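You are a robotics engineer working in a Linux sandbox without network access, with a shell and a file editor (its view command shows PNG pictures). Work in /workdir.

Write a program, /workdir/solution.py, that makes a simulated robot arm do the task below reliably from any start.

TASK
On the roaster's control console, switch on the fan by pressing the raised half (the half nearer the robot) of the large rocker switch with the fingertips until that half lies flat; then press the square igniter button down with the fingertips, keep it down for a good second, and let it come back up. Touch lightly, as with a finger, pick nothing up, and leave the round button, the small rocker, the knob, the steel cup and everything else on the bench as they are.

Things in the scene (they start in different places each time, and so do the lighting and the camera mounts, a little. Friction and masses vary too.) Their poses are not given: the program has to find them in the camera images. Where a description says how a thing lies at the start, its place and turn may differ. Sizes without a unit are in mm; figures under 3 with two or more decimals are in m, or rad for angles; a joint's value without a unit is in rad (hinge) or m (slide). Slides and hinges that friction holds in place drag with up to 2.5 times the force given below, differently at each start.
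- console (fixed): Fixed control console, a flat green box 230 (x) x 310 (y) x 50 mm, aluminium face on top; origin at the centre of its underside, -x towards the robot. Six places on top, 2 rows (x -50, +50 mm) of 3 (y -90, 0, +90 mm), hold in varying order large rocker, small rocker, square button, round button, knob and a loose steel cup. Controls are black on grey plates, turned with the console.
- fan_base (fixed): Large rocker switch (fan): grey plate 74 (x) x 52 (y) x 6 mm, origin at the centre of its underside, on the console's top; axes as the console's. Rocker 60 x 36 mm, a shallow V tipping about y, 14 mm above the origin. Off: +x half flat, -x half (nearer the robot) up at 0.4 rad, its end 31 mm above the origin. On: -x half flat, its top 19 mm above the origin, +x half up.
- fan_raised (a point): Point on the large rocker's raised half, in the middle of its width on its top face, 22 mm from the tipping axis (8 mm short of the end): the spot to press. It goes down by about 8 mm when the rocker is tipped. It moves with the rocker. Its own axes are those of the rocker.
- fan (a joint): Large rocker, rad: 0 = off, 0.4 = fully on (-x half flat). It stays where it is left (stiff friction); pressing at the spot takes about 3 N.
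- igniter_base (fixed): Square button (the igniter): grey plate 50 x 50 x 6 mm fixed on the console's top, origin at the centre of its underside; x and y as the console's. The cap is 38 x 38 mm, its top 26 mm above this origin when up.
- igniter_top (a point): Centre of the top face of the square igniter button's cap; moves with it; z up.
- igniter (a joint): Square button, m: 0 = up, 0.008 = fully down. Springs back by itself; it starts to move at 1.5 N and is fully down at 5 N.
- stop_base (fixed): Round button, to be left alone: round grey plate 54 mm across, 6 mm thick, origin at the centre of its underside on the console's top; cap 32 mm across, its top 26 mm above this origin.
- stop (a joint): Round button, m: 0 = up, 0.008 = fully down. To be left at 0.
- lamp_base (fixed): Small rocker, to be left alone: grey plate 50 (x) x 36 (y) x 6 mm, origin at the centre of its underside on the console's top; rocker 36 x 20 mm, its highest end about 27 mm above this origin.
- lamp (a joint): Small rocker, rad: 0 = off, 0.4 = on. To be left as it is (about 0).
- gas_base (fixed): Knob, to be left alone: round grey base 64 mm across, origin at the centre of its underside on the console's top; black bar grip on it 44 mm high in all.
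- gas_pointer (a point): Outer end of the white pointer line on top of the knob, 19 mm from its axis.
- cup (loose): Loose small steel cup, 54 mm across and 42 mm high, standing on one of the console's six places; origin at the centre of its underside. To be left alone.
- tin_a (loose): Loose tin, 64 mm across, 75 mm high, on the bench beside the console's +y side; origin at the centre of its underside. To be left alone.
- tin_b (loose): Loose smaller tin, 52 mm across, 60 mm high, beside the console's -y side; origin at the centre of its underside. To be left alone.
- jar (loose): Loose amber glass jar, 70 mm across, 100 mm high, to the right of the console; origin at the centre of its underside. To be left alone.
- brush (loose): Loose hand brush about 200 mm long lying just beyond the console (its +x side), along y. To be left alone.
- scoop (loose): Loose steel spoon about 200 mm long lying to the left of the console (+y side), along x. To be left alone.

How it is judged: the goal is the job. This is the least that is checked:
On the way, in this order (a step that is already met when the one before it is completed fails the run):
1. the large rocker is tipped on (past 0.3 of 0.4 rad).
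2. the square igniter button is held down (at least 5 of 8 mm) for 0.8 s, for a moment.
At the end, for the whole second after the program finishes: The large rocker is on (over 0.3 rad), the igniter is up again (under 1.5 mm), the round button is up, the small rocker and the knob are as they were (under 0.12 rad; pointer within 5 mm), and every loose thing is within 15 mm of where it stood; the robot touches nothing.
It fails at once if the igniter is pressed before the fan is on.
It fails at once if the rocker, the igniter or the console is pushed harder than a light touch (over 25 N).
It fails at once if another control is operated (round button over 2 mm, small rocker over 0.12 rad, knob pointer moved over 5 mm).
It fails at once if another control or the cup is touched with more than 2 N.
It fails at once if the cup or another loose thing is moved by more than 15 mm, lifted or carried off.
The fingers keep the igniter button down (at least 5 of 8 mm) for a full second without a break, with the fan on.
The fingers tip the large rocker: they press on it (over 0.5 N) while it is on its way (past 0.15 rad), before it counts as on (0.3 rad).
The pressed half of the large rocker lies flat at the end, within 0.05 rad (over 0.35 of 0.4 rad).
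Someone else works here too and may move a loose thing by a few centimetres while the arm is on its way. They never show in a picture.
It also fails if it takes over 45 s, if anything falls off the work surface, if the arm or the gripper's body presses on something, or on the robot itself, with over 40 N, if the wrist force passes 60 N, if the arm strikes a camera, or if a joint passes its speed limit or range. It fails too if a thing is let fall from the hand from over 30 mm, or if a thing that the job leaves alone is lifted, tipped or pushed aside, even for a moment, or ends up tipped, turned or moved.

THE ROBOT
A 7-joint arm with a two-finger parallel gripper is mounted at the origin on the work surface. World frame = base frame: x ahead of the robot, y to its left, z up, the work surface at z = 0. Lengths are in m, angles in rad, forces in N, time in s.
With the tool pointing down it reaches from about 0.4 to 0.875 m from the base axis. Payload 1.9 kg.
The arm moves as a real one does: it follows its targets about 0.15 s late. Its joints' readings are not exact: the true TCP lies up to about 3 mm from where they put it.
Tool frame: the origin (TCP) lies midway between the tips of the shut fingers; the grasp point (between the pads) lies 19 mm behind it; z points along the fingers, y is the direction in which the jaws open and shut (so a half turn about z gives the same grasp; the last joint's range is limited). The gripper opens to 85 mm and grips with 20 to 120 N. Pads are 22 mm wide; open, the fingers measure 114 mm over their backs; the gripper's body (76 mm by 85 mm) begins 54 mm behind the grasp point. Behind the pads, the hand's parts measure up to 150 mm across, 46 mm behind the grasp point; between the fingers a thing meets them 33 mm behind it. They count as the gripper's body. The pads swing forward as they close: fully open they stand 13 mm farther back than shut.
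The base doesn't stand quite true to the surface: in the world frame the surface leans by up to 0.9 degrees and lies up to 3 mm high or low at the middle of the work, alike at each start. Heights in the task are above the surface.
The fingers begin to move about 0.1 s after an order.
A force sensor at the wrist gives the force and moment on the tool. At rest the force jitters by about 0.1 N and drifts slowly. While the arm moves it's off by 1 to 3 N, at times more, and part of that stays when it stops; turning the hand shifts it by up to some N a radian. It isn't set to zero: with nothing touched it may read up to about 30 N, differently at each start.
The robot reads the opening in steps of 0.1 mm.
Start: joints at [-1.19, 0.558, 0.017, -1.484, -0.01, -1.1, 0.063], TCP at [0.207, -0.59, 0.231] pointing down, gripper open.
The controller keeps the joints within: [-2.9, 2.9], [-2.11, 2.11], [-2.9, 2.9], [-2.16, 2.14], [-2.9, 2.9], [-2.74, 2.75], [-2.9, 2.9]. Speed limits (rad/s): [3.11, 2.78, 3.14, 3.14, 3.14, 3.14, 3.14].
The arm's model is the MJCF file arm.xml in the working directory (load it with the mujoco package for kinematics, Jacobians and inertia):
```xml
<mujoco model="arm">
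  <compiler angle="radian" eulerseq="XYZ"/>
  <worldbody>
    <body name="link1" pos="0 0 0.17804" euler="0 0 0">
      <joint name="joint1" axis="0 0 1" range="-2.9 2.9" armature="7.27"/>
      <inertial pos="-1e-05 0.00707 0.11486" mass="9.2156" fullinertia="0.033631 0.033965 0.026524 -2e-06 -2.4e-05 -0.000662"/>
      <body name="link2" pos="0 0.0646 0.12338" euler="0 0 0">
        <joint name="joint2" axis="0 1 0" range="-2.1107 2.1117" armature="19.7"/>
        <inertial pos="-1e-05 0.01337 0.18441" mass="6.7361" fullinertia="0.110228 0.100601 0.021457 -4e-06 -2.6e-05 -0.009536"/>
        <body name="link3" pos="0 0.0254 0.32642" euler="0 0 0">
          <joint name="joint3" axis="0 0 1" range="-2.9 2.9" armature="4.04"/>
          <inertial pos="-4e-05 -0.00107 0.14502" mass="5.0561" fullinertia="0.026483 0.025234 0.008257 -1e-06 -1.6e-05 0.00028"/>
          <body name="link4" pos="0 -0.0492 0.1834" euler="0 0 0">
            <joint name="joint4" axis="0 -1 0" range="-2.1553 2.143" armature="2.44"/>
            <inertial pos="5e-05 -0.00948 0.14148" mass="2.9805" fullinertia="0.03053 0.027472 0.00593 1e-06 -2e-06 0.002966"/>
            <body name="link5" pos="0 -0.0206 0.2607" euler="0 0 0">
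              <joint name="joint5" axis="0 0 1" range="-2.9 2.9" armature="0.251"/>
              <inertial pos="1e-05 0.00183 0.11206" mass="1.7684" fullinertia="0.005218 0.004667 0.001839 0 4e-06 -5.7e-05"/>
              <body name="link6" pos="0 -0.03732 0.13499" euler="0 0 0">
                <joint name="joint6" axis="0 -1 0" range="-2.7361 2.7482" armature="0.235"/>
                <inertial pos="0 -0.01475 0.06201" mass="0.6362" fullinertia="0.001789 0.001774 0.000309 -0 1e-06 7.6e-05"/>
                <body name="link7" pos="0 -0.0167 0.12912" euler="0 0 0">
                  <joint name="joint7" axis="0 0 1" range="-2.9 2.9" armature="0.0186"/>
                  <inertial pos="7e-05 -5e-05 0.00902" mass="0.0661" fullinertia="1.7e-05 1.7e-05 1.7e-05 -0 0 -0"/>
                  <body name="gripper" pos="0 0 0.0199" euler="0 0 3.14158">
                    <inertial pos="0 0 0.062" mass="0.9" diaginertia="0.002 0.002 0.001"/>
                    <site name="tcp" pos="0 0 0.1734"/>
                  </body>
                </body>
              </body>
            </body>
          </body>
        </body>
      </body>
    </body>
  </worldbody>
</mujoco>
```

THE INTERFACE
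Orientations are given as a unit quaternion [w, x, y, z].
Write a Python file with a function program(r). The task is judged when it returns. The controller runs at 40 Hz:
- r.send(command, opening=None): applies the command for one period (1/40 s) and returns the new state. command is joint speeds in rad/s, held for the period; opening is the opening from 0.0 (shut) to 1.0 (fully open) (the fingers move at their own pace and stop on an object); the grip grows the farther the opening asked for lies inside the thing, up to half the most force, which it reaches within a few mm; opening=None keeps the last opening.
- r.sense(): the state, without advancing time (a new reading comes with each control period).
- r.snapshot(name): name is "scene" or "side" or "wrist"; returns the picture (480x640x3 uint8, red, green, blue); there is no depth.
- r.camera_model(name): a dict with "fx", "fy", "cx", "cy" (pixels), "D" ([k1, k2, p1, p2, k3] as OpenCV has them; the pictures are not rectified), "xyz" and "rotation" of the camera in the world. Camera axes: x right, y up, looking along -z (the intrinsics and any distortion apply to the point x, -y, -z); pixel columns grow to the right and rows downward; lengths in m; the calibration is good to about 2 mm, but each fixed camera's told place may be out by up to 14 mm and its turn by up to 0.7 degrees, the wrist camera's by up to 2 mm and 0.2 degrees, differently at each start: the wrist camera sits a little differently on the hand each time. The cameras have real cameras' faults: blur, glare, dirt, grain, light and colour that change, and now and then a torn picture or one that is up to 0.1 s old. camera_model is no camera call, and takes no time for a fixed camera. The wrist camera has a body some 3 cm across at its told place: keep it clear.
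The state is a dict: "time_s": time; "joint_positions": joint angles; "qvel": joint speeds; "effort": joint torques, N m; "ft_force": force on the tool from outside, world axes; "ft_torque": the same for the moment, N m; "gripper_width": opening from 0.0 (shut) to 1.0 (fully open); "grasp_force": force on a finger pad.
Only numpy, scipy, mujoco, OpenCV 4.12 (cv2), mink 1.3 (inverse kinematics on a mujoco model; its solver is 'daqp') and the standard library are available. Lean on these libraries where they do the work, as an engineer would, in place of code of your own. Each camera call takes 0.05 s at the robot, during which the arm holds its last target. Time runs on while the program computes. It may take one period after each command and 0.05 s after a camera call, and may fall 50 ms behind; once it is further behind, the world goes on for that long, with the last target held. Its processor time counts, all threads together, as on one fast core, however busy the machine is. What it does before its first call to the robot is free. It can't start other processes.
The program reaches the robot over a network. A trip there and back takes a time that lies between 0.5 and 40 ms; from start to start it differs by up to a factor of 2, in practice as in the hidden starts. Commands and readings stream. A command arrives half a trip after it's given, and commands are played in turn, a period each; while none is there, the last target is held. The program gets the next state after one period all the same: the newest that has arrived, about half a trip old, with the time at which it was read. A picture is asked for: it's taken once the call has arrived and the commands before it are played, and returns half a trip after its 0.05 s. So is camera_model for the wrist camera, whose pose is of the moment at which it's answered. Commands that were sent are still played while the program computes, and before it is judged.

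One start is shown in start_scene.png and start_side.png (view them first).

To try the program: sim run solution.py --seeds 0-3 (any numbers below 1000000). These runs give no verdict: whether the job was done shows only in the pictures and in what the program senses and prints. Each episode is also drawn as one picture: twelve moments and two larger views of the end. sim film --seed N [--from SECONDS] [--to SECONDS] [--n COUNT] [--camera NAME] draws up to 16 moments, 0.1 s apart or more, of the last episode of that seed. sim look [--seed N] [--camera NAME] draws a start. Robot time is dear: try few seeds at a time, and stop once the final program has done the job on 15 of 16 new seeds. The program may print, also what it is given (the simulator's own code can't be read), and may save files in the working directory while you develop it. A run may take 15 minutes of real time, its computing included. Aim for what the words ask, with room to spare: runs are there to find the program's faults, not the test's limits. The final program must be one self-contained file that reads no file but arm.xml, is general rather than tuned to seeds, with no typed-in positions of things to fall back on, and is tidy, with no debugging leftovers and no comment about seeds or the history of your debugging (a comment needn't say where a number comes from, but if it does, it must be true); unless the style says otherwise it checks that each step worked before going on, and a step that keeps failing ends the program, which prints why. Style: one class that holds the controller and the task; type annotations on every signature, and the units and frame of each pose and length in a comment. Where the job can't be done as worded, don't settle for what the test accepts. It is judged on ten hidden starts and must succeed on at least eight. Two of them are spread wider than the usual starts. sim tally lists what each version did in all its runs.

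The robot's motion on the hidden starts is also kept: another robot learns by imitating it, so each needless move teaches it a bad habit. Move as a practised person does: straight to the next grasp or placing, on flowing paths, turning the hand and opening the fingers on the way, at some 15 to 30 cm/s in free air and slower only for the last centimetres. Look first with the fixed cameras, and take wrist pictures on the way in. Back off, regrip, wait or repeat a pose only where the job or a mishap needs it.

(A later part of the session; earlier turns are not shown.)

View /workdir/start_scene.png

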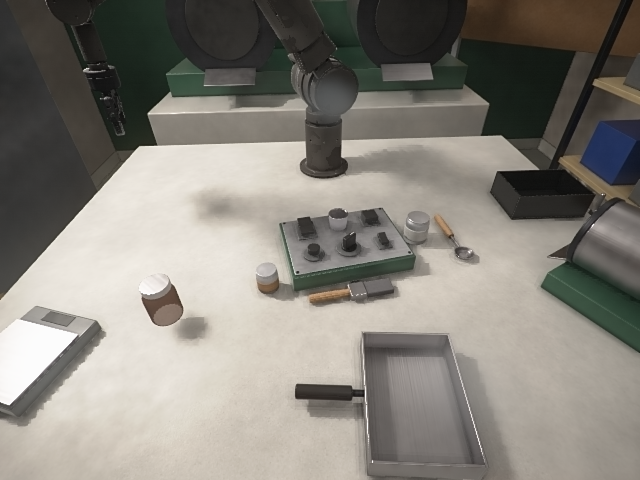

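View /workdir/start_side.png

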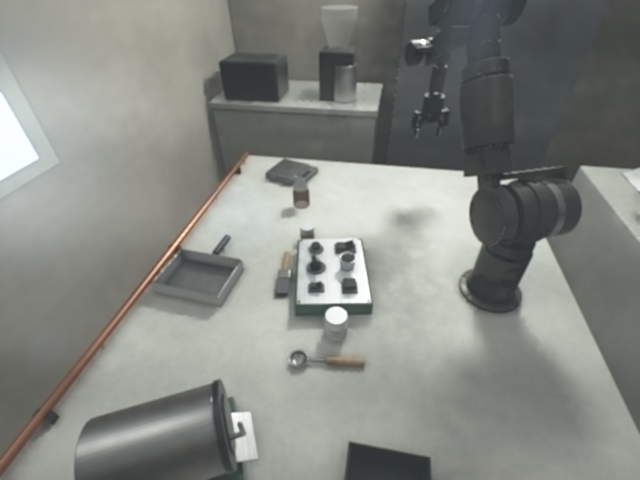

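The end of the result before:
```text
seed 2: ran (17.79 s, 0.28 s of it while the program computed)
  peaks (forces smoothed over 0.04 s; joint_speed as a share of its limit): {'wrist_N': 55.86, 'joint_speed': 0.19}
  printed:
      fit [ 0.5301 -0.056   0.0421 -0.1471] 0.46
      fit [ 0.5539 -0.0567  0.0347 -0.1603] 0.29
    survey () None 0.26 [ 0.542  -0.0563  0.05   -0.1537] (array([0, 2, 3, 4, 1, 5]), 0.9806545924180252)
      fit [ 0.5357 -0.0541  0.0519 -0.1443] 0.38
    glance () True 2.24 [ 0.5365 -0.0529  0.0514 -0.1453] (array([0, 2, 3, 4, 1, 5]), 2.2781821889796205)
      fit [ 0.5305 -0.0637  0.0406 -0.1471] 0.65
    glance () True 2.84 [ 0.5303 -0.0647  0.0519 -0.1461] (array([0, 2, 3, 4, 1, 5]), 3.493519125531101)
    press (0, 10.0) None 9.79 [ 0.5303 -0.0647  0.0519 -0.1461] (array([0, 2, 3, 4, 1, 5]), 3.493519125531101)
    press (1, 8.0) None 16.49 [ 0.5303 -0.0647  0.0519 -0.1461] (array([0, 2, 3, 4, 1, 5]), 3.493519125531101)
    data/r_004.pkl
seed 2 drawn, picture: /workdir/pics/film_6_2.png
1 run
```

```bash
cd /workdir; cat > an.py <<'E'
import pickle,sys,mujoco,numpy as np
np.set_printoptions(precision=2,suppress=True,linewidth=180)
m=mujoco.MjModel.from_xml_path('arm.xml'); d=mujoco.MjData(m)
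def fk(q):
    d.qpos[:]=q; mujoco.mj_kinematics(m,d); return d.site_xpos[0].copy()
if __name__=='__main__':
    o=pickle.load(open(sys.argv[1],'rb')); print(o['spots'],o['ev'])
    a,b,c=map(int,sys.argv[2:5])
    for k,(t,cmd,s,p) in list(enumerate(o['log']))[a:b:c]:
        x=fk(s['joint_positions']); print(k,round(s['time_s'],3),t*1000,(x-t)*1000,round(x[2]*1000,2),s['ft_force'])
E
python an.py data/r_004.pkl 80 260 2; python -c "import matplotlib"
```

View /workdir/pics/film_6_2.png

```text
[array([ 0.45, -0.14,  0.07]), array([0.49, 0.03, 0.07])] [('survey', 0), ('glance', 75), ('glance', 94), ('press', 372), ('press', 640)]
80 2.392 [ 443.57 -150.72  176.29] [-11.8  -29.64  18.39] 194.69 [-1.43 -1.86 -7.21]
82 2.442 [ 447.09 -143.12  167.54] [-11.23 -28.72  23.42] 190.95 [-1.47 -1.66 -7.51]
84 2.492 [ 449.45 -138.04  157.77] [ -9.05 -24.45  27.9 ] 185.66 [-0.65 -0.97 -7.26]
86 2.542 [ 450.82 -135.03  147.9 ] [ -6.22 -18.77  30.78] 178.68 [ 0.09 -0.55 -6.7 ]
88 2.592 [ 451.56 -133.37  138.55] [ -3.6  -13.26  31.71] 170.26 [ 0.05 -0.32 -7.04]
90 2.642 [ 451.94 -132.48  129.96] [-1.29 -8.08 30.96] 160.92 [-0.18 -1.18 -8.24]
92 2.692 [ 452.13 -132.01  122.22] [ 0.6  -3.61 29.08] 151.3 [-0.42 -0.72 -8.51]
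94 2.867 [ 450.96 -133.77  115.37] [2.17 3.32 9.75] 125.12 [-0.77 -0.76 -8.83]
96 2.917 [ 449.18 -137.13  109.43] [ 3.79  6.2  12.84] 122.27 [-0.46 -0.33 -8.2 ]
98 2.967 [ 448.03 -139.3   104.44] [ 5.23  7.01 15.31] 119.75 [ 0.12 -1.27 -7.07]
100 3.017 [ 447.29 -140.7   100.39] [ 5.6   6.74 15.84] 116.23 [ 0.1  -1.39 -7.37]
102 3.067 [ 446.81 -141.6    97.27] [ 4.9   6.01 14.39] 111.66 [-0.65 -1.1  -7.67]
104 3.117 [ 446.5  -142.18   95.11] [ 3.77  5.14 11.66] 106.78 [-0.06 -0.96 -7.99]
106 3.167 [ 446.31 -142.55   93.78] [2.66 4.28 8.45] 102.23 [-0.01 -1.25 -7.96]
108 3.217 [ 446.18 -142.79   92.54] [1.78 3.43 6.05] 98.59 [-0.36 -2.08 -8.4 ]
110 3.267 [ 446.1  -142.94   91.3 ] [1.19 2.61 4.65] 95.95 [-0.48 -1.51 -8.2 ]
112 3.317 [ 446.07 -142.99   90.61] [0.94 1.88 3.57] 94.19 [ 0.01 -1.68 -7.77]
114 3.367 [ 446.07 -142.99   90.11] [0.85 1.22 2.88] 92.99 [-0.11 -1.39 -7.72]
116 3.417 [ 446.07 -142.99   89.61] [0.78 0.74 2.53] 92.14 [ 0.05 -1.19 -7.8 ]
118 3.467 [ 446.07 -142.99   89.11] [0.73 0.38 2.43] 91.54 [-0.31 -1.21 -7.75]
120 3.517 [ 446.07 -142.99   88.61] [0.78 0.14 2.43] 91.05 [ 0.19 -1.13 -7.56]
122 3.567 [ 446.07 -142.99   88.11] [ 0.78 -0.03  2.43] 90.55 [-0.11 -1.11 -7.62]
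124 3.617 [ 446.07 -142.99   87.61] [ 0.75 -0.22  2.45] 90.06 [-0.19 -1.55 -7.43]
126 3.667 [ 446.07 -142.99   87.11] [ 0.69 -0.41  2.41] 89.52 [-0.14 -1.63 -7.4 ]
128 3.717 [ 446.07 -142.99   86.61] [ 0.6  -0.6   2.34] 88.96 [-0.24 -1.53 -7.55]
130 3.767 [ 446.07 -142.99   86.11] [ 0.51 -0.76  2.28] 88.39 [-0.58 -0.99 -7.59]
132 3.817 [ 446.07 -142.99   85.61] [ 0.4  -0.93  2.23] 87.84 [-0.41 -1.02 -7.28]
134 3.867 [ 446.07 -142.99   85.11] [ 0.36 -1.08  2.18] 87.29 [-0.32 -1.17 -7.26]
136 3.917 [ 446.07 -142.99   84.61] [ 0.27 -1.25  2.13] 86.75 [-0.3  -0.95 -7.42]
138 3.967 [ 446.07 -142.99   84.11] [ 0.19 -1.41  2.1 ] 86.22 [-0.2  -1.05 -7.59]
140 4.017 [ 446.07 -142.99   83.61] [ 0.13 -1.56  2.09] 85.7 [-0.16 -1.12 -7.94]
142 4.067 [ 446.07 -142.99   83.11] [ 0.1  -1.71  2.07] 85.19 [ 0.34 -1.38 -7.88]
144 4.117 [ 446.07 -142.99   82.61] [ 0.02 -1.91  2.08] 84.69 [-0.18 -1.42 -7.35]
146 4.167 [ 446.07 -142.99   82.11] [-0.06 -2.08  2.07] 84.18 [-0.72 -1.21 -7.56]
148 4.217 [ 446.07 -142.99   81.61] [-0.09 -2.18  2.06] 83.67 [-0.3  -1.2  -7.54]
150 4.267 [ 446.07 -142.99   81.11] [ 0.01 -1.98  2.07] 83.18 [ 0.09 -1.13 -7.59]
152 4.317 [ 446.07 -142.99   80.61] [ 0.06 -1.64  2.04] 82.66 [ 0.01 -1.1  -7.51]
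154 4.367 [ 446.07 -142.99   80.11] [ 0.2  -1.33  2.05] 82.17 [-0.19 -1.11 -7.6 ]
156 4.417 [ 446.07 -142.99   79.61] [ 0.3  -1.01  2.04] 81.65 [-0.02 -1.22 -7.53]
158 4.467 [ 446.07 -142.99   79.11] [ 0.36 -0.81  2.04] 81.16 [-0.01 -0.67 -7.46]
160 4.517 [ 446.07 -142.99   78.61] [ 0.41 -0.63  2.05] 80.67 [-0.26 -0.87 -7.22]
162 4.567 [ 446.07 -142.99   78.11] [ 0.48 -0.49  2.06] 80.18 [ 0.2  -0.79 -7.42]
164 4.617 [ 446.07 -142.99   77.61] [ 0.51 -0.41  2.05] 79.67 [ 0.06 -1.16 -7.19]
166 4.667 [ 446.07 -142.99   77.11] [ 0.5  -0.36  2.04] 79.15 [ 0.06 -1.01 -7.3 ]
168 4.717 [ 446.07 -142.99   76.61] [ 0.5  -0.32  2.04] 78.65 [ 0.2  -1.32 -7.25]
170 4.767 [ 446.07 -142.99   76.11] [ 0.51 -0.31  2.05] 78.17 [ 0.18 -0.96 -7.67]
172 4.817 [ 446.07 -142.99   75.61] [ 0.56 -0.3   2.06] 77.68 [ 0.29 -0.84 -7.75]
174 4.867 [ 446.07 -142.99   75.11] [ 0.52 -0.28  2.04] 77.16 [ 0.11 -1.13 -7.7 ]
176 4.917 [ 446.07 -142.99   74.61] [ 0.55 -0.27  2.05] 76.67 [-0.2  -1.14 -4.79]
178 4.967 [ 446.07 -142.99   74.19] [ 0.44 -0.34  2.06] 76.25 [-1.87 -0.27 -1.13]
180 5.017 [ 446.07 -142.99   73.84] [ 0.23 -0.28  1.99] 75.83 [-2.54  0.32 -1.15]
182 5.067 [ 446.07 -142.99   73.5 ] [ 0.01 -0.25  1.86] 75.36 [-2.99  0.29 -1.02]
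184 5.117 [ 446.07 -142.99   73.16] [-0.15 -0.22  1.75] 74.92 [-3.34  0.23 -0.88]
186 5.167 [ 446.07 -142.99   72.86] [-0.35 -0.17  1.65] 74.51 [-3.84  0.44 -0.7 ]
188 5.217 [ 446.07 -142.99   72.56] [-0.51 -0.14  1.58] 74.13 [-4.28  0.63 -0.67]
190 5.267 [ 446.07 -142.99   72.27] [-0.64 -0.14  1.51] 73.79 [-4.49  0.8  -0.34]
192 5.317 [ 446.07 -142.99   72.  ] [-0.78 -0.1   1.43] 73.44 [-4.82  1.12 -0.61]
194 5.367 [ 446.07 -142.99   71.72] [-0.9 -0.1  1.4] 73.13 [-5.43  1.31 -0.39]
196 5.417 [ 446.07 -142.99   71.46] [-1.02 -0.09  1.36] 72.82 [-5.91  1.51 -0.03]
198 5.467 [ 446.07 -142.99   71.23] [-1.11 -0.04  1.28] 72.51 [-5.96  1.34 -0.2 ]
200 5.517 [ 446.07 -142.99   70.98] [-1.26 -0.05  1.22] 72.21 [-6.44  1.44 -0.  ]
202 5.567 [ 446.07 -142.99   70.75] [-1.35 -0.02  1.18] 71.92 [-6.52  1.72 -0.07]
204 5.617 [ 446.07 -142.99   70.51] [-1.44 -0.02  1.16] 71.67 [-6.64  1.64 -0.09]
206 5.667 [ 446.07 -142.99   70.26] [-1.52  0.01  1.16] 71.42 [-6.69  1.6  -0.35]
208 5.717 [ 446.07 -142.99   70.01] [-1.6  -0.    1.14] 71.15 [-6.8   1.62  0.01]
210 5.767 [ 446.07 -142.99   69.78] [-1.66  0.03  1.12] 70.89 [-7.06  1.57  0.11]
212 5.817 [ 446.07 -142.99   69.54] [-1.77  0.06  1.09] 70.63 [-7.25  1.86 -0.2 ]
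214 5.867 [ 446.07 -142.99   69.31] [-1.8   0.06  1.08] 70.38 [-7.53  1.56 -0.06]
216 5.917 [ 446.07 -142.99   69.07] [-1.88  0.05  1.05] 70.12 [-7.78  1.89 -0.07]
218 5.967 [ 446.07 -142.99   68.83] [-1.99  0.08  1.03] 69.86 [-7.98  2.23 -0.16]
220 6.017 [ 446.07 -142.99   68.59] [-2.05  0.09  1.02] 69.6 [-8.02  2.28 -0.3 ]
222 6.067 [ 446.07 -142.99   68.32] [-2.01  0.1   1.06] 69.37 [-7.68  1.9  -0.44]
224 6.117 [ 446.07 -142.99   68.02] [-1.95  0.04  1.12] 69.14 [-7.28  1.8  -0.63]
226 6.167 [ 446.07 -142.99   67.72] [-1.94  0.05  1.15] 68.87 [-7.4   1.77 -0.84]
228 6.217 [ 446.07 -142.99   67.43] [-1.94  0.01  1.18] 68.62 [-7.04  1.56 -0.77]
230 6.267 [ 446.07 -142.99   67.13] [-1.9   0.    1.21] 68.35 [-7.25  1.27 -0.82]
232 6.317 [ 446.07 -142.99   66.81] [-1.89  0.    1.22] 68.04 [-6.88  1.27 -1.22]
234 6.367 [ 446.07 -142.99   66.46] [-1.85 -0.01  1.28] 67.74 [-7.15  1.51 -0.92]
236 6.417 [ 446.07 -142.99   66.11] [-1.81 -0.04  1.33] 67.44 [-7.06  1.19 -1.05]
238 6.467 [ 446.07 -142.99   65.78] [-1.84 -0.03  1.37] 67.14 [-7.48  1.77 -0.54]
240 6.517 [ 446.07 -142.99   65.52] [-1.95 -0.03  1.28] 66.8 [-8.03  1.47  0.93]
242 6.567 [ 446.07 -142.99   65.69] [-1.92 -0.04  0.91] 66.6 [-9.09  3.12 12.64]
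244 6.617 [ 446.07 -142.99   66.19] [-1.95 -0.05  0.34] 66.53 [-9.82  3.58 17.74]
246 6.667 [ 446.07 -142.99   66.69] [-1.96 -0.03 -0.15] 66.54 [-9.88  3.28 17.46]
248 6.717 [ 446.07 -142.99   67.19] [-1.94 -0.06 -0.65] 66.54 [-9.73  3.4  17.44]
250 6.767 [ 446.07 -142.99   67.69] [-1.95 -0.06 -1.16] 66.53 [-9.76  3.37 17.41]
252 6.817 [ 446.07 -142.99   68.19] [-1.93 -0.05 -1.65] 66.54 [-9.75  3.42 17.46]
254 6.867 [ 446.07 -142.99   68.69] [-1.95 -0.05 -2.14] 66.54 [-9.78  3.3  17.51]
256 6.917 [ 446.07 -142.99   69.19] [-1.92 -0.05 -2.64] 66.55 [-9.72  3.37 17.52]
258 6.967 [ 446.07 -142.99   69.69] [-1.95 -0.03 -3.17] 66.52 [-9.78  3.33 17.45]
Traceback (most recent call last):
  File "<string>", line 1, in <module>
    import matplotlib
ModuleNotFoundError: No module named 'matplotlib'
```

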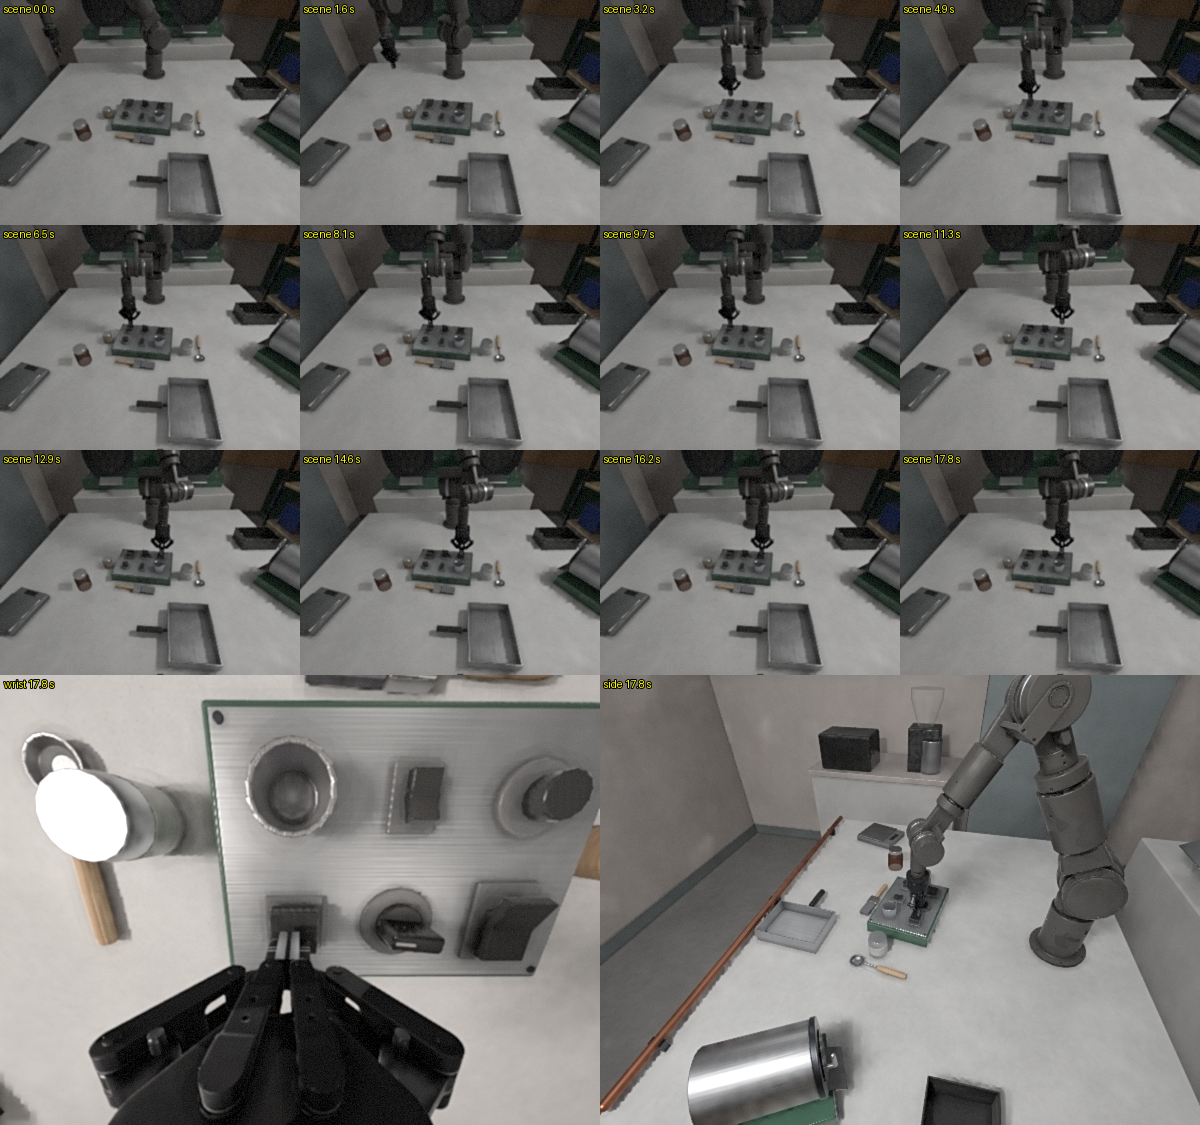

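```bash
cd /workdir; python an.py data/r_004.pkl 237 247 1;python an.py data/r_004.pkl 258 440 4; python an.py data/r_004.pkl 440 640 2
```

```text
[array([ 0.45, -0.14,  0.07]), array([0.49, 0.03, 0.07])] [('survey', 0), ('glance', 75), ('glance', 94), ('press', 372), ('press', 640)]
237 6.442 [ 446.07 -142.99   65.94] [-1.84 -0.05  1.35] 67.3 [-6.84  1.42 -1.07]
238 6.467 [ 446.07 -142.99   65.78] [-1.84 -0.03  1.37] 67.14 [-7.48  1.77 -0.54]
239 6.492 [ 446.07 -142.99   65.63] [-1.88 -0.05  1.33] 66.97 [-7.57  1.58  0.07]
240 6.517 [ 446.07 -142.99   65.52] [-1.95 -0.03  1.28] 66.8 [-8.03  1.47  0.93]
241 6.542 [ 446.07 -142.99   65.45] [-1.94 -0.01  1.2 ] 66.65 [-8.41  2.15  6.97]
242 6.567 [ 446.07 -142.99   65.69] [-1.92 -0.04  0.91] 66.6 [-9.09  3.12 12.64]
243 6.592 [ 446.07 -142.99   65.94] [-1.95 -0.07  0.61] 66.55 [-9.61  3.62 17.03]
244 6.617 [ 446.07 -142.99   66.19] [-1.95 -0.05  0.34] 66.53 [-9.82  3.58 17.74]
245 6.642 [ 446.07 -142.99   66.44] [-1.95 -0.04  0.1 ] 66.54 [-9.84  3.45 17.4 ]
246 6.667 [ 446.07 -142.99   66.69] [-1.96 -0.03 -0.15] 66.54 [-9.88  3.28 17.46]
[array([ 0.45, -0.14,  0.07]), array([0.49, 0.03, 0.07])] [('survey', 0), ('glance', 75), ('glance', 94), ('press', 372), ('press', 640)]
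258 6.967 [ 446.07 -142.99   69.69] [-1.95 -0.03 -3.17] 66.52 [-9.78  3.33 17.45]
262 7.067 [ 446.07 -142.99   70.69] [-2.   -0.06 -3.98] 66.71 [-6.28  2.88  2.88]
266 7.167 [ 446.07 -142.99   69.97] [-1.76 -0.2  -2.88] 67.09 [-0.47 -1.16 -7.86]
270 7.267 [ 446.07 -142.99   68.97] [-1.65 -0.28 -1.33] 67.64 [-0.7  -1.29 -7.46]
274 7.367 [ 446.07 -142.99   67.97] [-1.68 -0.38  0.02] 67.98 [-0.63 -0.99 -7.71]
278 7.467 [ 446.07 -142.99   66.97] [-1.69 -0.37  1.01] 67.98 [-0.59 -0.99 -7.77]
282 7.567 [ 446.07 -142.99   65.97] [-1.68 -0.37  2.03] 68.0 [-0.62 -0.96 -7.77]
286 7.667 [ 446.07 -142.99   64.97] [-0.94 -0.38  3.02] 67.98 [-0.2  -1.02 -7.95]
290 7.767 [ 446.07 -142.99   63.97] [ 0.17 -0.33  3.91] 67.87 [-0.66 -1.   -7.94]
294 7.867 [ 446.07 -142.99   62.97] [ 0.6  -0.09  3.69] 66.66 [-2.61 -0.82  6.59]
298 7.967 [ 446.07 -142.99   63.93] [ 0.59 -0.07  2.3 ] 66.23 [-4.97 -0.52 47.52]
302 8.067 [ 446.07 -142.99   64.93] [ 0.57 -0.07  1.29] 66.22 [-5.05 -0.5  47.79]
306 8.167 [ 446.07 -142.99   65.93] [ 0.56 -0.06  0.28] 66.21 [-4.98 -0.6  47.75]
310 8.267 [ 446.07 -142.99   66.93] [ 0.58 -0.06 -0.7 ] 66.23 [-5.05 -0.48 47.76]
314 8.367 [ 446.07 -142.99   67.93] [ 0.56 -0.07 -1.5 ] 66.43 [-2.11 -0.93 26.55]
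318 8.467 [ 446.07 -142.99   68.93] [ 0.53 -0.04 -2.31] 66.62 [ 1.96 -1.4   8.34]
322 8.567 [ 446.07 -142.99   68.9 ] [ 0.21  0.35 -2.09] 66.8 [ 1.43 -2.73 -6.  ]
326 8.667 [ 446.07 -142.99   67.9 ] [-0.59  0.78 -0.98] 66.92 [-0.17 -1.27 -7.83]
330 8.767 [ 446.07 -142.99   66.9 ] [-0.65  0.86  0.03] 66.93 [-0.28 -1.4  -7.97]
334 8.867 [ 446.07 -142.99   65.9 ] [-0.65  0.85  1.05] 66.94 [-0.18 -1.34 -7.81]
338 8.967 [ 446.07 -142.99   64.9 ] [-0.65  0.83  2.05] 66.94 [-0.21 -1.39 -7.93]
342 9.067 [ 446.07 -142.99   63.9 ] [-0.16  0.87  3.04] 66.94 [-0.17 -1.44 -7.97]
346 9.167 [ 446.07 -142.99   62.9 ] [0.95 0.89 3.91] 66.8 [-2.01 -1.32 -4.17]
350 9.267 [ 446.07 -142.99   64.52] [1.   0.88 1.86] 66.39 [-9.56  0.82 34.67]
354 9.367 [ 446.07 -142.99   67.02] [ 1.04  0.86 -0.64] 66.38 [-11.97   1.69  33.95]
358 9.467 [ 446.07 -142.99   69.52] [ 1.    0.74 -2.93] 66.6 [-5.83  5.11 16.27]
362 9.567 [ 446.07 -142.99   72.02] [ 0.57 -0.18 -4.64] 67.38 [ 0.15 -1.47 -7.96]
366 9.667 [ 446.07 -142.99   74.52] [-0.32 -1.86 -4.72] 69.8 [-0.11 -1.23 -7.7 ]
370 9.767 [ 446.07 -142.99   77.02] [ 0.38 -1.62 -3.85] 73.18 [-0.26 -1.34 -8.16]
374 9.867 [ 446.07 -142.99   79.9 ] [ 0.65 -1.01 -3.57] 76.33 [-0.33 -1.   -8.1 ]
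378 9.967 [ 446.12 -142.83   88.14] [ 0.39 -0.9  -8.78] 79.36 [-0.35 -1.71 -7.78]
382 10.067 [ 446.89 -140.02  102.  ] [ -1.01  -3.24 -16.69] 85.31 [-0.43 -1.57 -7.6 ]
386 10.167 [ 450.31 -127.53  113.96] [ -3.83 -13.61 -17.18] 96.79 [-0.16 -2.2  -7.84]
390 10.267 [ 454.84 -111.    119.31] [ -5.53 -24.32  -9.13] 110.18 [-0.21 -3.02 -7.15]
394 10.367 [459.54 -93.84 122.  ] [ -5.7  -27.58  -3.19] 118.8 [-0.49 -2.43 -7.13]
398 10.467 [464.28 -76.53 123.41] [ -5.77 -27.02  -0.96] 122.45 [-0.91 -1.04 -7.94]
402 10.567 [469.04 -59.19 124.01] [ -5.95 -26.68   0.12] 124.13 [-0.25 -1.07 -8.63]
406 10.667 [473.79 -41.83 123.96] [ -5.97 -26.44   1.39] 125.35 [ 0.18 -0.85 -8.74]
410 10.767 [478.55 -24.48 123.23] [ -5.61 -26.09   3.61] 126.84 [ 0.16 -0.84 -8.07]
414 10.867 [483.28  -7.2  121.58] [ -5.27 -25.49   6.28] 127.86 [-0.38 -1.79 -7.33]
418 10.967 [487.95   9.83 118.27] [ -5.37 -24.38   8.58] 126.85 [-0.29 -0.58 -7.62]
422 11.067 [491.71  23.57 112.02] [ -4.8  -21.07  12.15] 124.18 [-0.93 -1.3  -6.56]
426 11.167 [493.54  30.24 102.44] [ -3.95 -12.77  16.71] 119.14 [-0.93 -0.42 -7.35]
430 11.267 [493.89  31.52  94.2 ] [-0.58 -2.16 16.56] 110.76 [-0.39 -0.1  -7.96]
434 11.367 [493.93  31.66  89.6 ] [ 1.79  2.28 11.39] 100.99 [-0.58 -1.37 -8.45]
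438 11.467 [493.93  31.67  87.1 ] [3.19 1.48 6.87] 93.97 [-0.08 -1.35 -8.14]
[array([ 0.45, -0.14,  0.07]), array([0.49, 0.03, 0.07])] [('survey', 0), ('glance', 75), ('glance', 94), ('press', 372), ('press', 640)]
440 11.517 [493.93  31.67  85.87] [3.85 1.02 6.11] 91.99 [-0.01 -1.39 -8.55]
442 11.567 [493.93  31.67  85.37] [4.58 0.84 5.27] 90.64 [-0.25 -1.29 -8.17]
444 11.617 [493.93  31.67  84.87] [4.84 0.71 4.7 ] 89.57 [ 0.19 -0.82 -8.18]
446 11.667 [493.93  31.67  84.37] [4.02 0.55 4.05] 88.43 [-0.14 -1.11 -8.28]
448 11.717 [493.93  31.67  83.87] [3.11 0.38 3.58] 87.45 [-0.01 -1.04 -7.65]
450 11.767 [493.93  31.67  83.37] [2.5  0.21 3.28] 86.65 [-0.06 -1.02 -7.41]
452 11.817 [493.93  31.67  82.87] [2.15 0.14 3.13] 86.0 [ 0.11 -1.37 -7.37]
454 11.867 [493.93  31.67  82.37] [1.83 0.11 2.93] 85.3 [ 0.14 -1.36 -7.64]
456 11.917 [493.93  31.67  81.87] [1.57 0.06 2.77] 84.64 [-0.06 -1.14 -7.46]
458 11.967 [493.93  31.67  81.37] [1.34 0.04 2.6 ] 83.98 [-0.05 -0.96 -7.31]
460 12.017 [493.93  31.67  80.87] [1.15 0.   2.48] 83.36 [-0.14 -1.22 -7.72]
462 12.067 [493.93  31.67  80.37] [ 1.03 -0.04  2.38] 82.76 [ 0.15 -1.23 -7.82]
464 12.117 [493.93  31.67  79.87] [ 0.95 -0.04  2.3 ] 82.17 [ 0.01 -1.2  -8.21]
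466 12.167 [493.93  31.67  79.37] [ 0.87 -0.04  2.25] 81.62 [ 0.04 -0.84 -8.31]
468 12.217 [493.93  31.67  78.87] [ 0.78 -0.02  2.19] 81.06 [ 0.21 -1.31 -7.84]
470 12.267 [493.93  31.67  78.37] [ 0.73 -0.04  2.17] 80.54 [ 0.09 -1.46 -7.81]
472 12.317 [493.93  31.67  77.87] [ 0.69 -0.07  2.15] 80.02 [-0.03 -1.24 -7.73]
474 12.367 [493.93  31.67  77.37] [ 0.68 -0.07  2.14] 79.51 [-0.15 -1.01 -7.84]
476 12.417 [493.93  31.67  76.87] [ 0.66 -0.05  2.12] 79.0 [-0.14 -1.15 -7.64]
478 12.467 [493.93  31.67  76.37] [ 0.66 -0.09  2.12] 78.5 [-0.21 -1.56 -7.77]
480 12.517 [493.93  31.67  75.87] [ 0.65 -0.08  2.1 ] 77.97 [ 0.1  -1.63 -7.97]
482 12.567 [493.93  31.67  75.37] [ 0.64 -0.07  2.11] 77.48 [-0.01 -1.28 -8.01]
484 12.617 [493.93  31.67  74.87] [ 0.61 -0.09  2.08] 76.96 [-0.14 -1.58 -7.76]
486 12.667 [493.93  31.67  74.37] [ 0.64 -0.08  2.1 ] 76.48 [-0.27 -1.48 -7.65]
488 12.717 [493.93  31.67  73.87] [ 0.61 -0.1   2.1 ] 75.97 [-0.18 -1.44 -7.03]
490 12.767 [493.93  31.67  73.37] [ 0.62 -0.08  2.13] 75.5 [-0.42 -1.06 -6.13]
492 12.817 [493.93  31.67  72.87] [ 0.62 -0.08  2.14] 75.01 [-0.71 -0.91 -5.87]
494 12.867 [493.93  31.67  72.37] [ 0.66 -0.06  2.15] 74.52 [-0.9  -0.72 -5.51]
496 12.917 [493.93  31.67  71.87] [ 0.66 -0.05  2.14] 74.02 [-1.06 -0.98 -5.62]
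498 12.967 [493.93  31.67  71.37] [ 0.64 -0.06  2.15] 73.52 [-0.65 -1.1  -5.32]
500 13.017 [493.93  31.67  70.87] [ 0.67 -0.06  2.16] 73.04 [-0.75 -0.87 -5.2 ]
502 13.067 [493.93  31.67  70.37] [ 0.68 -0.03  2.15] 72.52 [-0.57 -0.75 -5.16]
504 13.117 [493.93  31.67  69.88] [ 0.68 -0.04  2.13] 72.02 [-0.62 -0.8  -4.72]
506 13.167 [493.93  31.67  69.43] [ 0.68 -0.03  2.09] 71.52 [-0.67 -0.8  -4.32]
508 13.217 [493.93  31.67  69.  ] [ 0.68 -0.05  2.03] 71.03 [-0.87 -0.84 -4.5 ]
510 13.267 [493.93  31.67  68.56] [ 0.71 -0.02  1.99] 70.55 [-0.81 -0.21 -4.1 ]
512 13.317 [493.93  31.67  68.17] [ 0.7  -0.03  1.92] 70.09 [-0.64 -0.3  -3.82]
514 13.367 [493.93  31.67  67.79] [ 0.68 -0.04  1.86] 69.65 [-0.68 -0.51 -3.85]
516 13.417 [493.93  31.67  67.42] [ 0.7  -0.03  1.82] 69.25 [-0.9  -0.68 -3.48]
518 13.467 [493.93  31.67  67.08] [ 0.7  -0.04  1.76] 68.84 [-0.84 -0.48 -3.24]
520 13.517 [493.93  31.67  66.76] [0.7  0.01 1.7 ] 68.46 [-0.89 -0.36 -3.15]
522 13.567 [493.93  31.67  66.45] [ 0.73 -0.    1.65] 68.11 [-0.99 -0.14 -3.05]
524 13.617 [493.93  31.67  66.15] [0.73 0.01 1.64] 67.79 [-1.6   0.16  3.04]
526 13.667 [493.93  31.67  66.56] [0.77 0.   1.13] 67.69 [-2.72  0.91 10.99]
528 13.717 [493.93  31.67  67.06] [ 0.77 -0.01  0.58] 67.64 [-2.98  0.82 12.31]
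530 13.767 [493.93  31.67  67.56] [ 0.76 -0.02  0.1 ] 67.66 [-2.94  0.8  12.13]
532 13.817 [493.93  31.67  68.06] [ 0.76 -0.02 -0.41] 67.65 [-2.91  0.68 12.35]
534 13.867 [493.93  31.67  68.56] [ 0.77 -0.02 -0.9 ] 67.66 [-2.87  0.73 12.23]
536 13.917 [493.93  31.67  69.06] [ 0.74 -0.01 -1.42] 67.64 [-2.9   0.78 12.23]
538 13.967 [493.93  31.67  69.56] [ 0.75 -0.03 -1.92] 67.64 [-2.93  0.72 12.33]
540 14.017 [493.93  31.67  70.06] [ 0.76 -0.01 -2.4 ] 67.66 [-2.96  0.64 12.25]
542 14.067 [493.93  31.67  70.56] [ 0.75 -0.03 -2.92] 67.64 [-2.9   0.7  12.27]
544 14.117 [493.93  31.67  71.06] [ 0.74 -0.01 -3.41] 67.65 [-1.1   1.29 11.61]
546 14.167 [493.93  31.67  71.56] [ 0.7  -0.03 -3.79] 67.77 [0.57 1.61 5.27]
548 14.217 [493.93  31.67  71.82] [ 0.64 -0.12 -3.84] 67.99 [ 1.61  1.77 -3.33]
550 14.267 [493.93  31.67  71.5 ] [ 0.64 -0.16 -3.23] 68.27 [ 2.08  2.85 -3.35]
552 14.317 [493.93  31.67  71.17] [ 0.59 -0.24 -2.69] 68.47 [ 2.07  3.25 -3.26]
554 14.367 [493.93  31.67  70.84] [ 0.44 -0.35 -2.23] 68.61 [ 2.99  1.96 -3.43]
556 14.417 [493.93  31.67  70.5 ] [ 0.2  -0.5  -1.69] 68.81 [ 3.43  1.43 -3.48]
558 14.467 [493.93  31.67  70.17] [ 0.09 -0.63 -1.1 ] 69.07 [ 2.82  1.57 -3.55]
560 14.517 [493.93  31.67  69.82] [ 0.04 -0.66 -0.49] 69.33 [ 2.41  1.85 -3.83]
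562 14.567 [493.93  31.67  69.45] [ 0.04 -0.73  0.06] 69.51 [ 1.76  2.34 -3.55]
564 14.617 [493.93  31.67  69.1 ] [ 0.05 -0.71  0.5 ] 69.6 [ 1.29  2.57 -3.58]
566 14.667 [493.93  31.67  68.75] [ 0.09 -0.72  0.87] 69.62 [ 1.48  2.63 -3.63]
568 14.717 [493.93  31.67  68.39] [ 0.08 -0.74  1.23] 69.62 [ 1.48  2.49 -3.76]
570 14.767 [493.93  31.67  68.03] [ 0.06 -0.71  1.57] 69.6 [ 1.39  2.46 -3.71]
572 14.817 [493.93  31.67  67.67] [ 0.05 -0.72  1.97] 69.63 [ 1.33  2.46 -3.73]
574 14.867 [493.93  31.67  67.3 ] [ 0.06 -0.74  2.32] 69.62 [ 1.39  2.47 -3.69]
576 14.917 [493.93  31.67  66.93] [ 0.04 -0.72  2.67] 69.6 [ 1.31  2.47 -3.76]
578 14.967 [493.93  31.67  66.57] [ 0.06 -0.67  3.04] 69.61 [ 1.32  2.5  -3.73]
580 15.017 [493.93  31.67  66.21] [ 0.17 -0.69  3.37] 69.58 [-1.96  1.61 -3.76]
582 15.067 [493.93  31.67  65.84] [ 0.27 -0.62  3.73] 69.58 [-4.03  1.18 -3.54]
584 15.117 [493.93  31.67  65.5 ] [ 0.37 -0.56  3.82] 69.33 [-4.77 -0.85 -3.48]
586 15.167 [493.93  31.67  65.17] [ 0.47 -0.44  3.61] 68.78 [-4.58 -3.05 -3.48]
588 15.217 [493.93  31.67  64.84] [ 0.62 -0.22  3.23] 68.07 [-3.44 -4.34 -3.37]
590 15.267 [493.93  31.67  64.93] [ 0.68 -0.17  2.61] 67.54 [-5.11 -5.6  17.63]
592 15.317 [493.93  31.67  65.43] [ 0.66 -0.13  1.92] 67.35 [-4.4  -5.48 27.78]
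594 15.367 [493.93  31.67  65.93] [ 0.66 -0.16  1.43] 67.36 [-4.36 -5.4  27.69]
596 15.417 [493.93  31.67  66.43] [ 0.66 -0.13  0.94] 67.37 [-4.34 -5.44 27.57]
598 15.467 [493.93  31.67  66.93] [ 0.63 -0.14  0.44] 67.36 [-4.36 -5.42 27.64]
600 15.517 [493.93  31.67  67.43] [ 0.65 -0.15 -0.07] 67.36 [-4.4  -5.47 27.7 ]
602 15.567 [493.93  31.67  67.93] [ 0.63 -0.12 -0.58] 67.35 [-4.37 -5.27 27.62]
604 15.617 [493.93  31.67  68.43] [ 0.69 -0.14 -1.04] 67.39 [-4.39 -5.35 27.6 ]
606 15.667 [493.93  31.67  68.93] [ 0.69 -0.17 -1.54] 67.38 [-4.28 -5.35 27.63]
608 15.717 [493.93  31.67  69.43] [ 0.71 -0.19 -2.  ] 67.43 [-4.77 -3.08 25.8 ]
610 15.767 [493.93  31.67  69.93] [ 0.72 -0.32 -2.36] 67.57 [-6.07  0.32 17.27]
612 15.817 [493.93  31.67  70.43] [ 0.63 -0.23 -2.7 ] 67.73 [-2.75 -2.73  6.64]
614 15.867 [493.93  31.67  70.81] [ 0.6  -0.23 -2.95] 67.86 [-1.05 -3.04 -0.78]
616 15.917 [493.93  31.67  71.4 ] [ 0.59 -0.26 -3.39] 68.01 [-0.28 -2.26 -3.02]
618 15.967 [493.93  31.67  72.65] [ 0.56 -0.26 -4.41] 68.24 [ 0.9  -2.83 -3.15]
620 16.017 [493.93  31.67  73.9 ] [ 0.47 -0.28 -5.23] 68.67 [ 3.31 -3.54 -3.15]
622 16.067 [493.93  31.67  75.15] [-0.02 -0.07 -5.63] 69.52 [ 3.49 -1.97 -3.88]
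624 16.117 [493.93  31.67  76.4 ] [-0.58  0.02 -5.58] 70.82 [ 2.62 -1.54 -4.53]
626 16.167 [493.93  31.67  77.65] [-1.06  0.12 -5.23] 72.42 [ 2.2  -1.51 -5.33]
628 16.217 [493.93  31.67  78.9 ] [-1.54  0.05 -4.87] 74.03 [ 1.92 -1.4  -5.63]
630 16.267 [493.93  31.67  80.15] [-1.95 -0.01 -4.54] 75.61 [ 1.43 -1.16 -6.64]
632 16.317 [493.93  31.67  81.4 ] [-2.65 -0.2  -4.42] 76.98 [-0.04 -1.08 -7.65]
634 16.367 [493.93  31.67  82.65] [-3.08 -0.3  -4.4 ] 78.26 [-0.21 -1.27 -7.68]
636 16.417 [493.93  31.67  83.9 ] [-2.89 -0.37 -4.24] 79.66 [-0.31 -1.35 -7.99]
638 16.467 [493.93  31.67  85.15] [-1.93 -0.36 -3.88] 81.28 [ 0.03 -1.71 -8.05]
```

```bash
cd /workdir; sim film --seed 2 --from 4.7 --to 6.6 --n 4 --camera wrist; sim film --seed 2 --from 4.7 --to 6.6 --n 4 --camera side;  sim film --seed 2 --from 4.7 --to 6.6 --n 4 --camera foo; ls -t pics | head -3
```

```text
picture: /workdir/pics/part_0_2.png
picture: /workdir/pics/part_1_2.png
part_1_2.png
part_0_2.png
film_6_2.png
refused: cameras: scene, side, wrist
```

View /workdir/pics/part_0_2.png

View /workdir/pics/part_1_2.png

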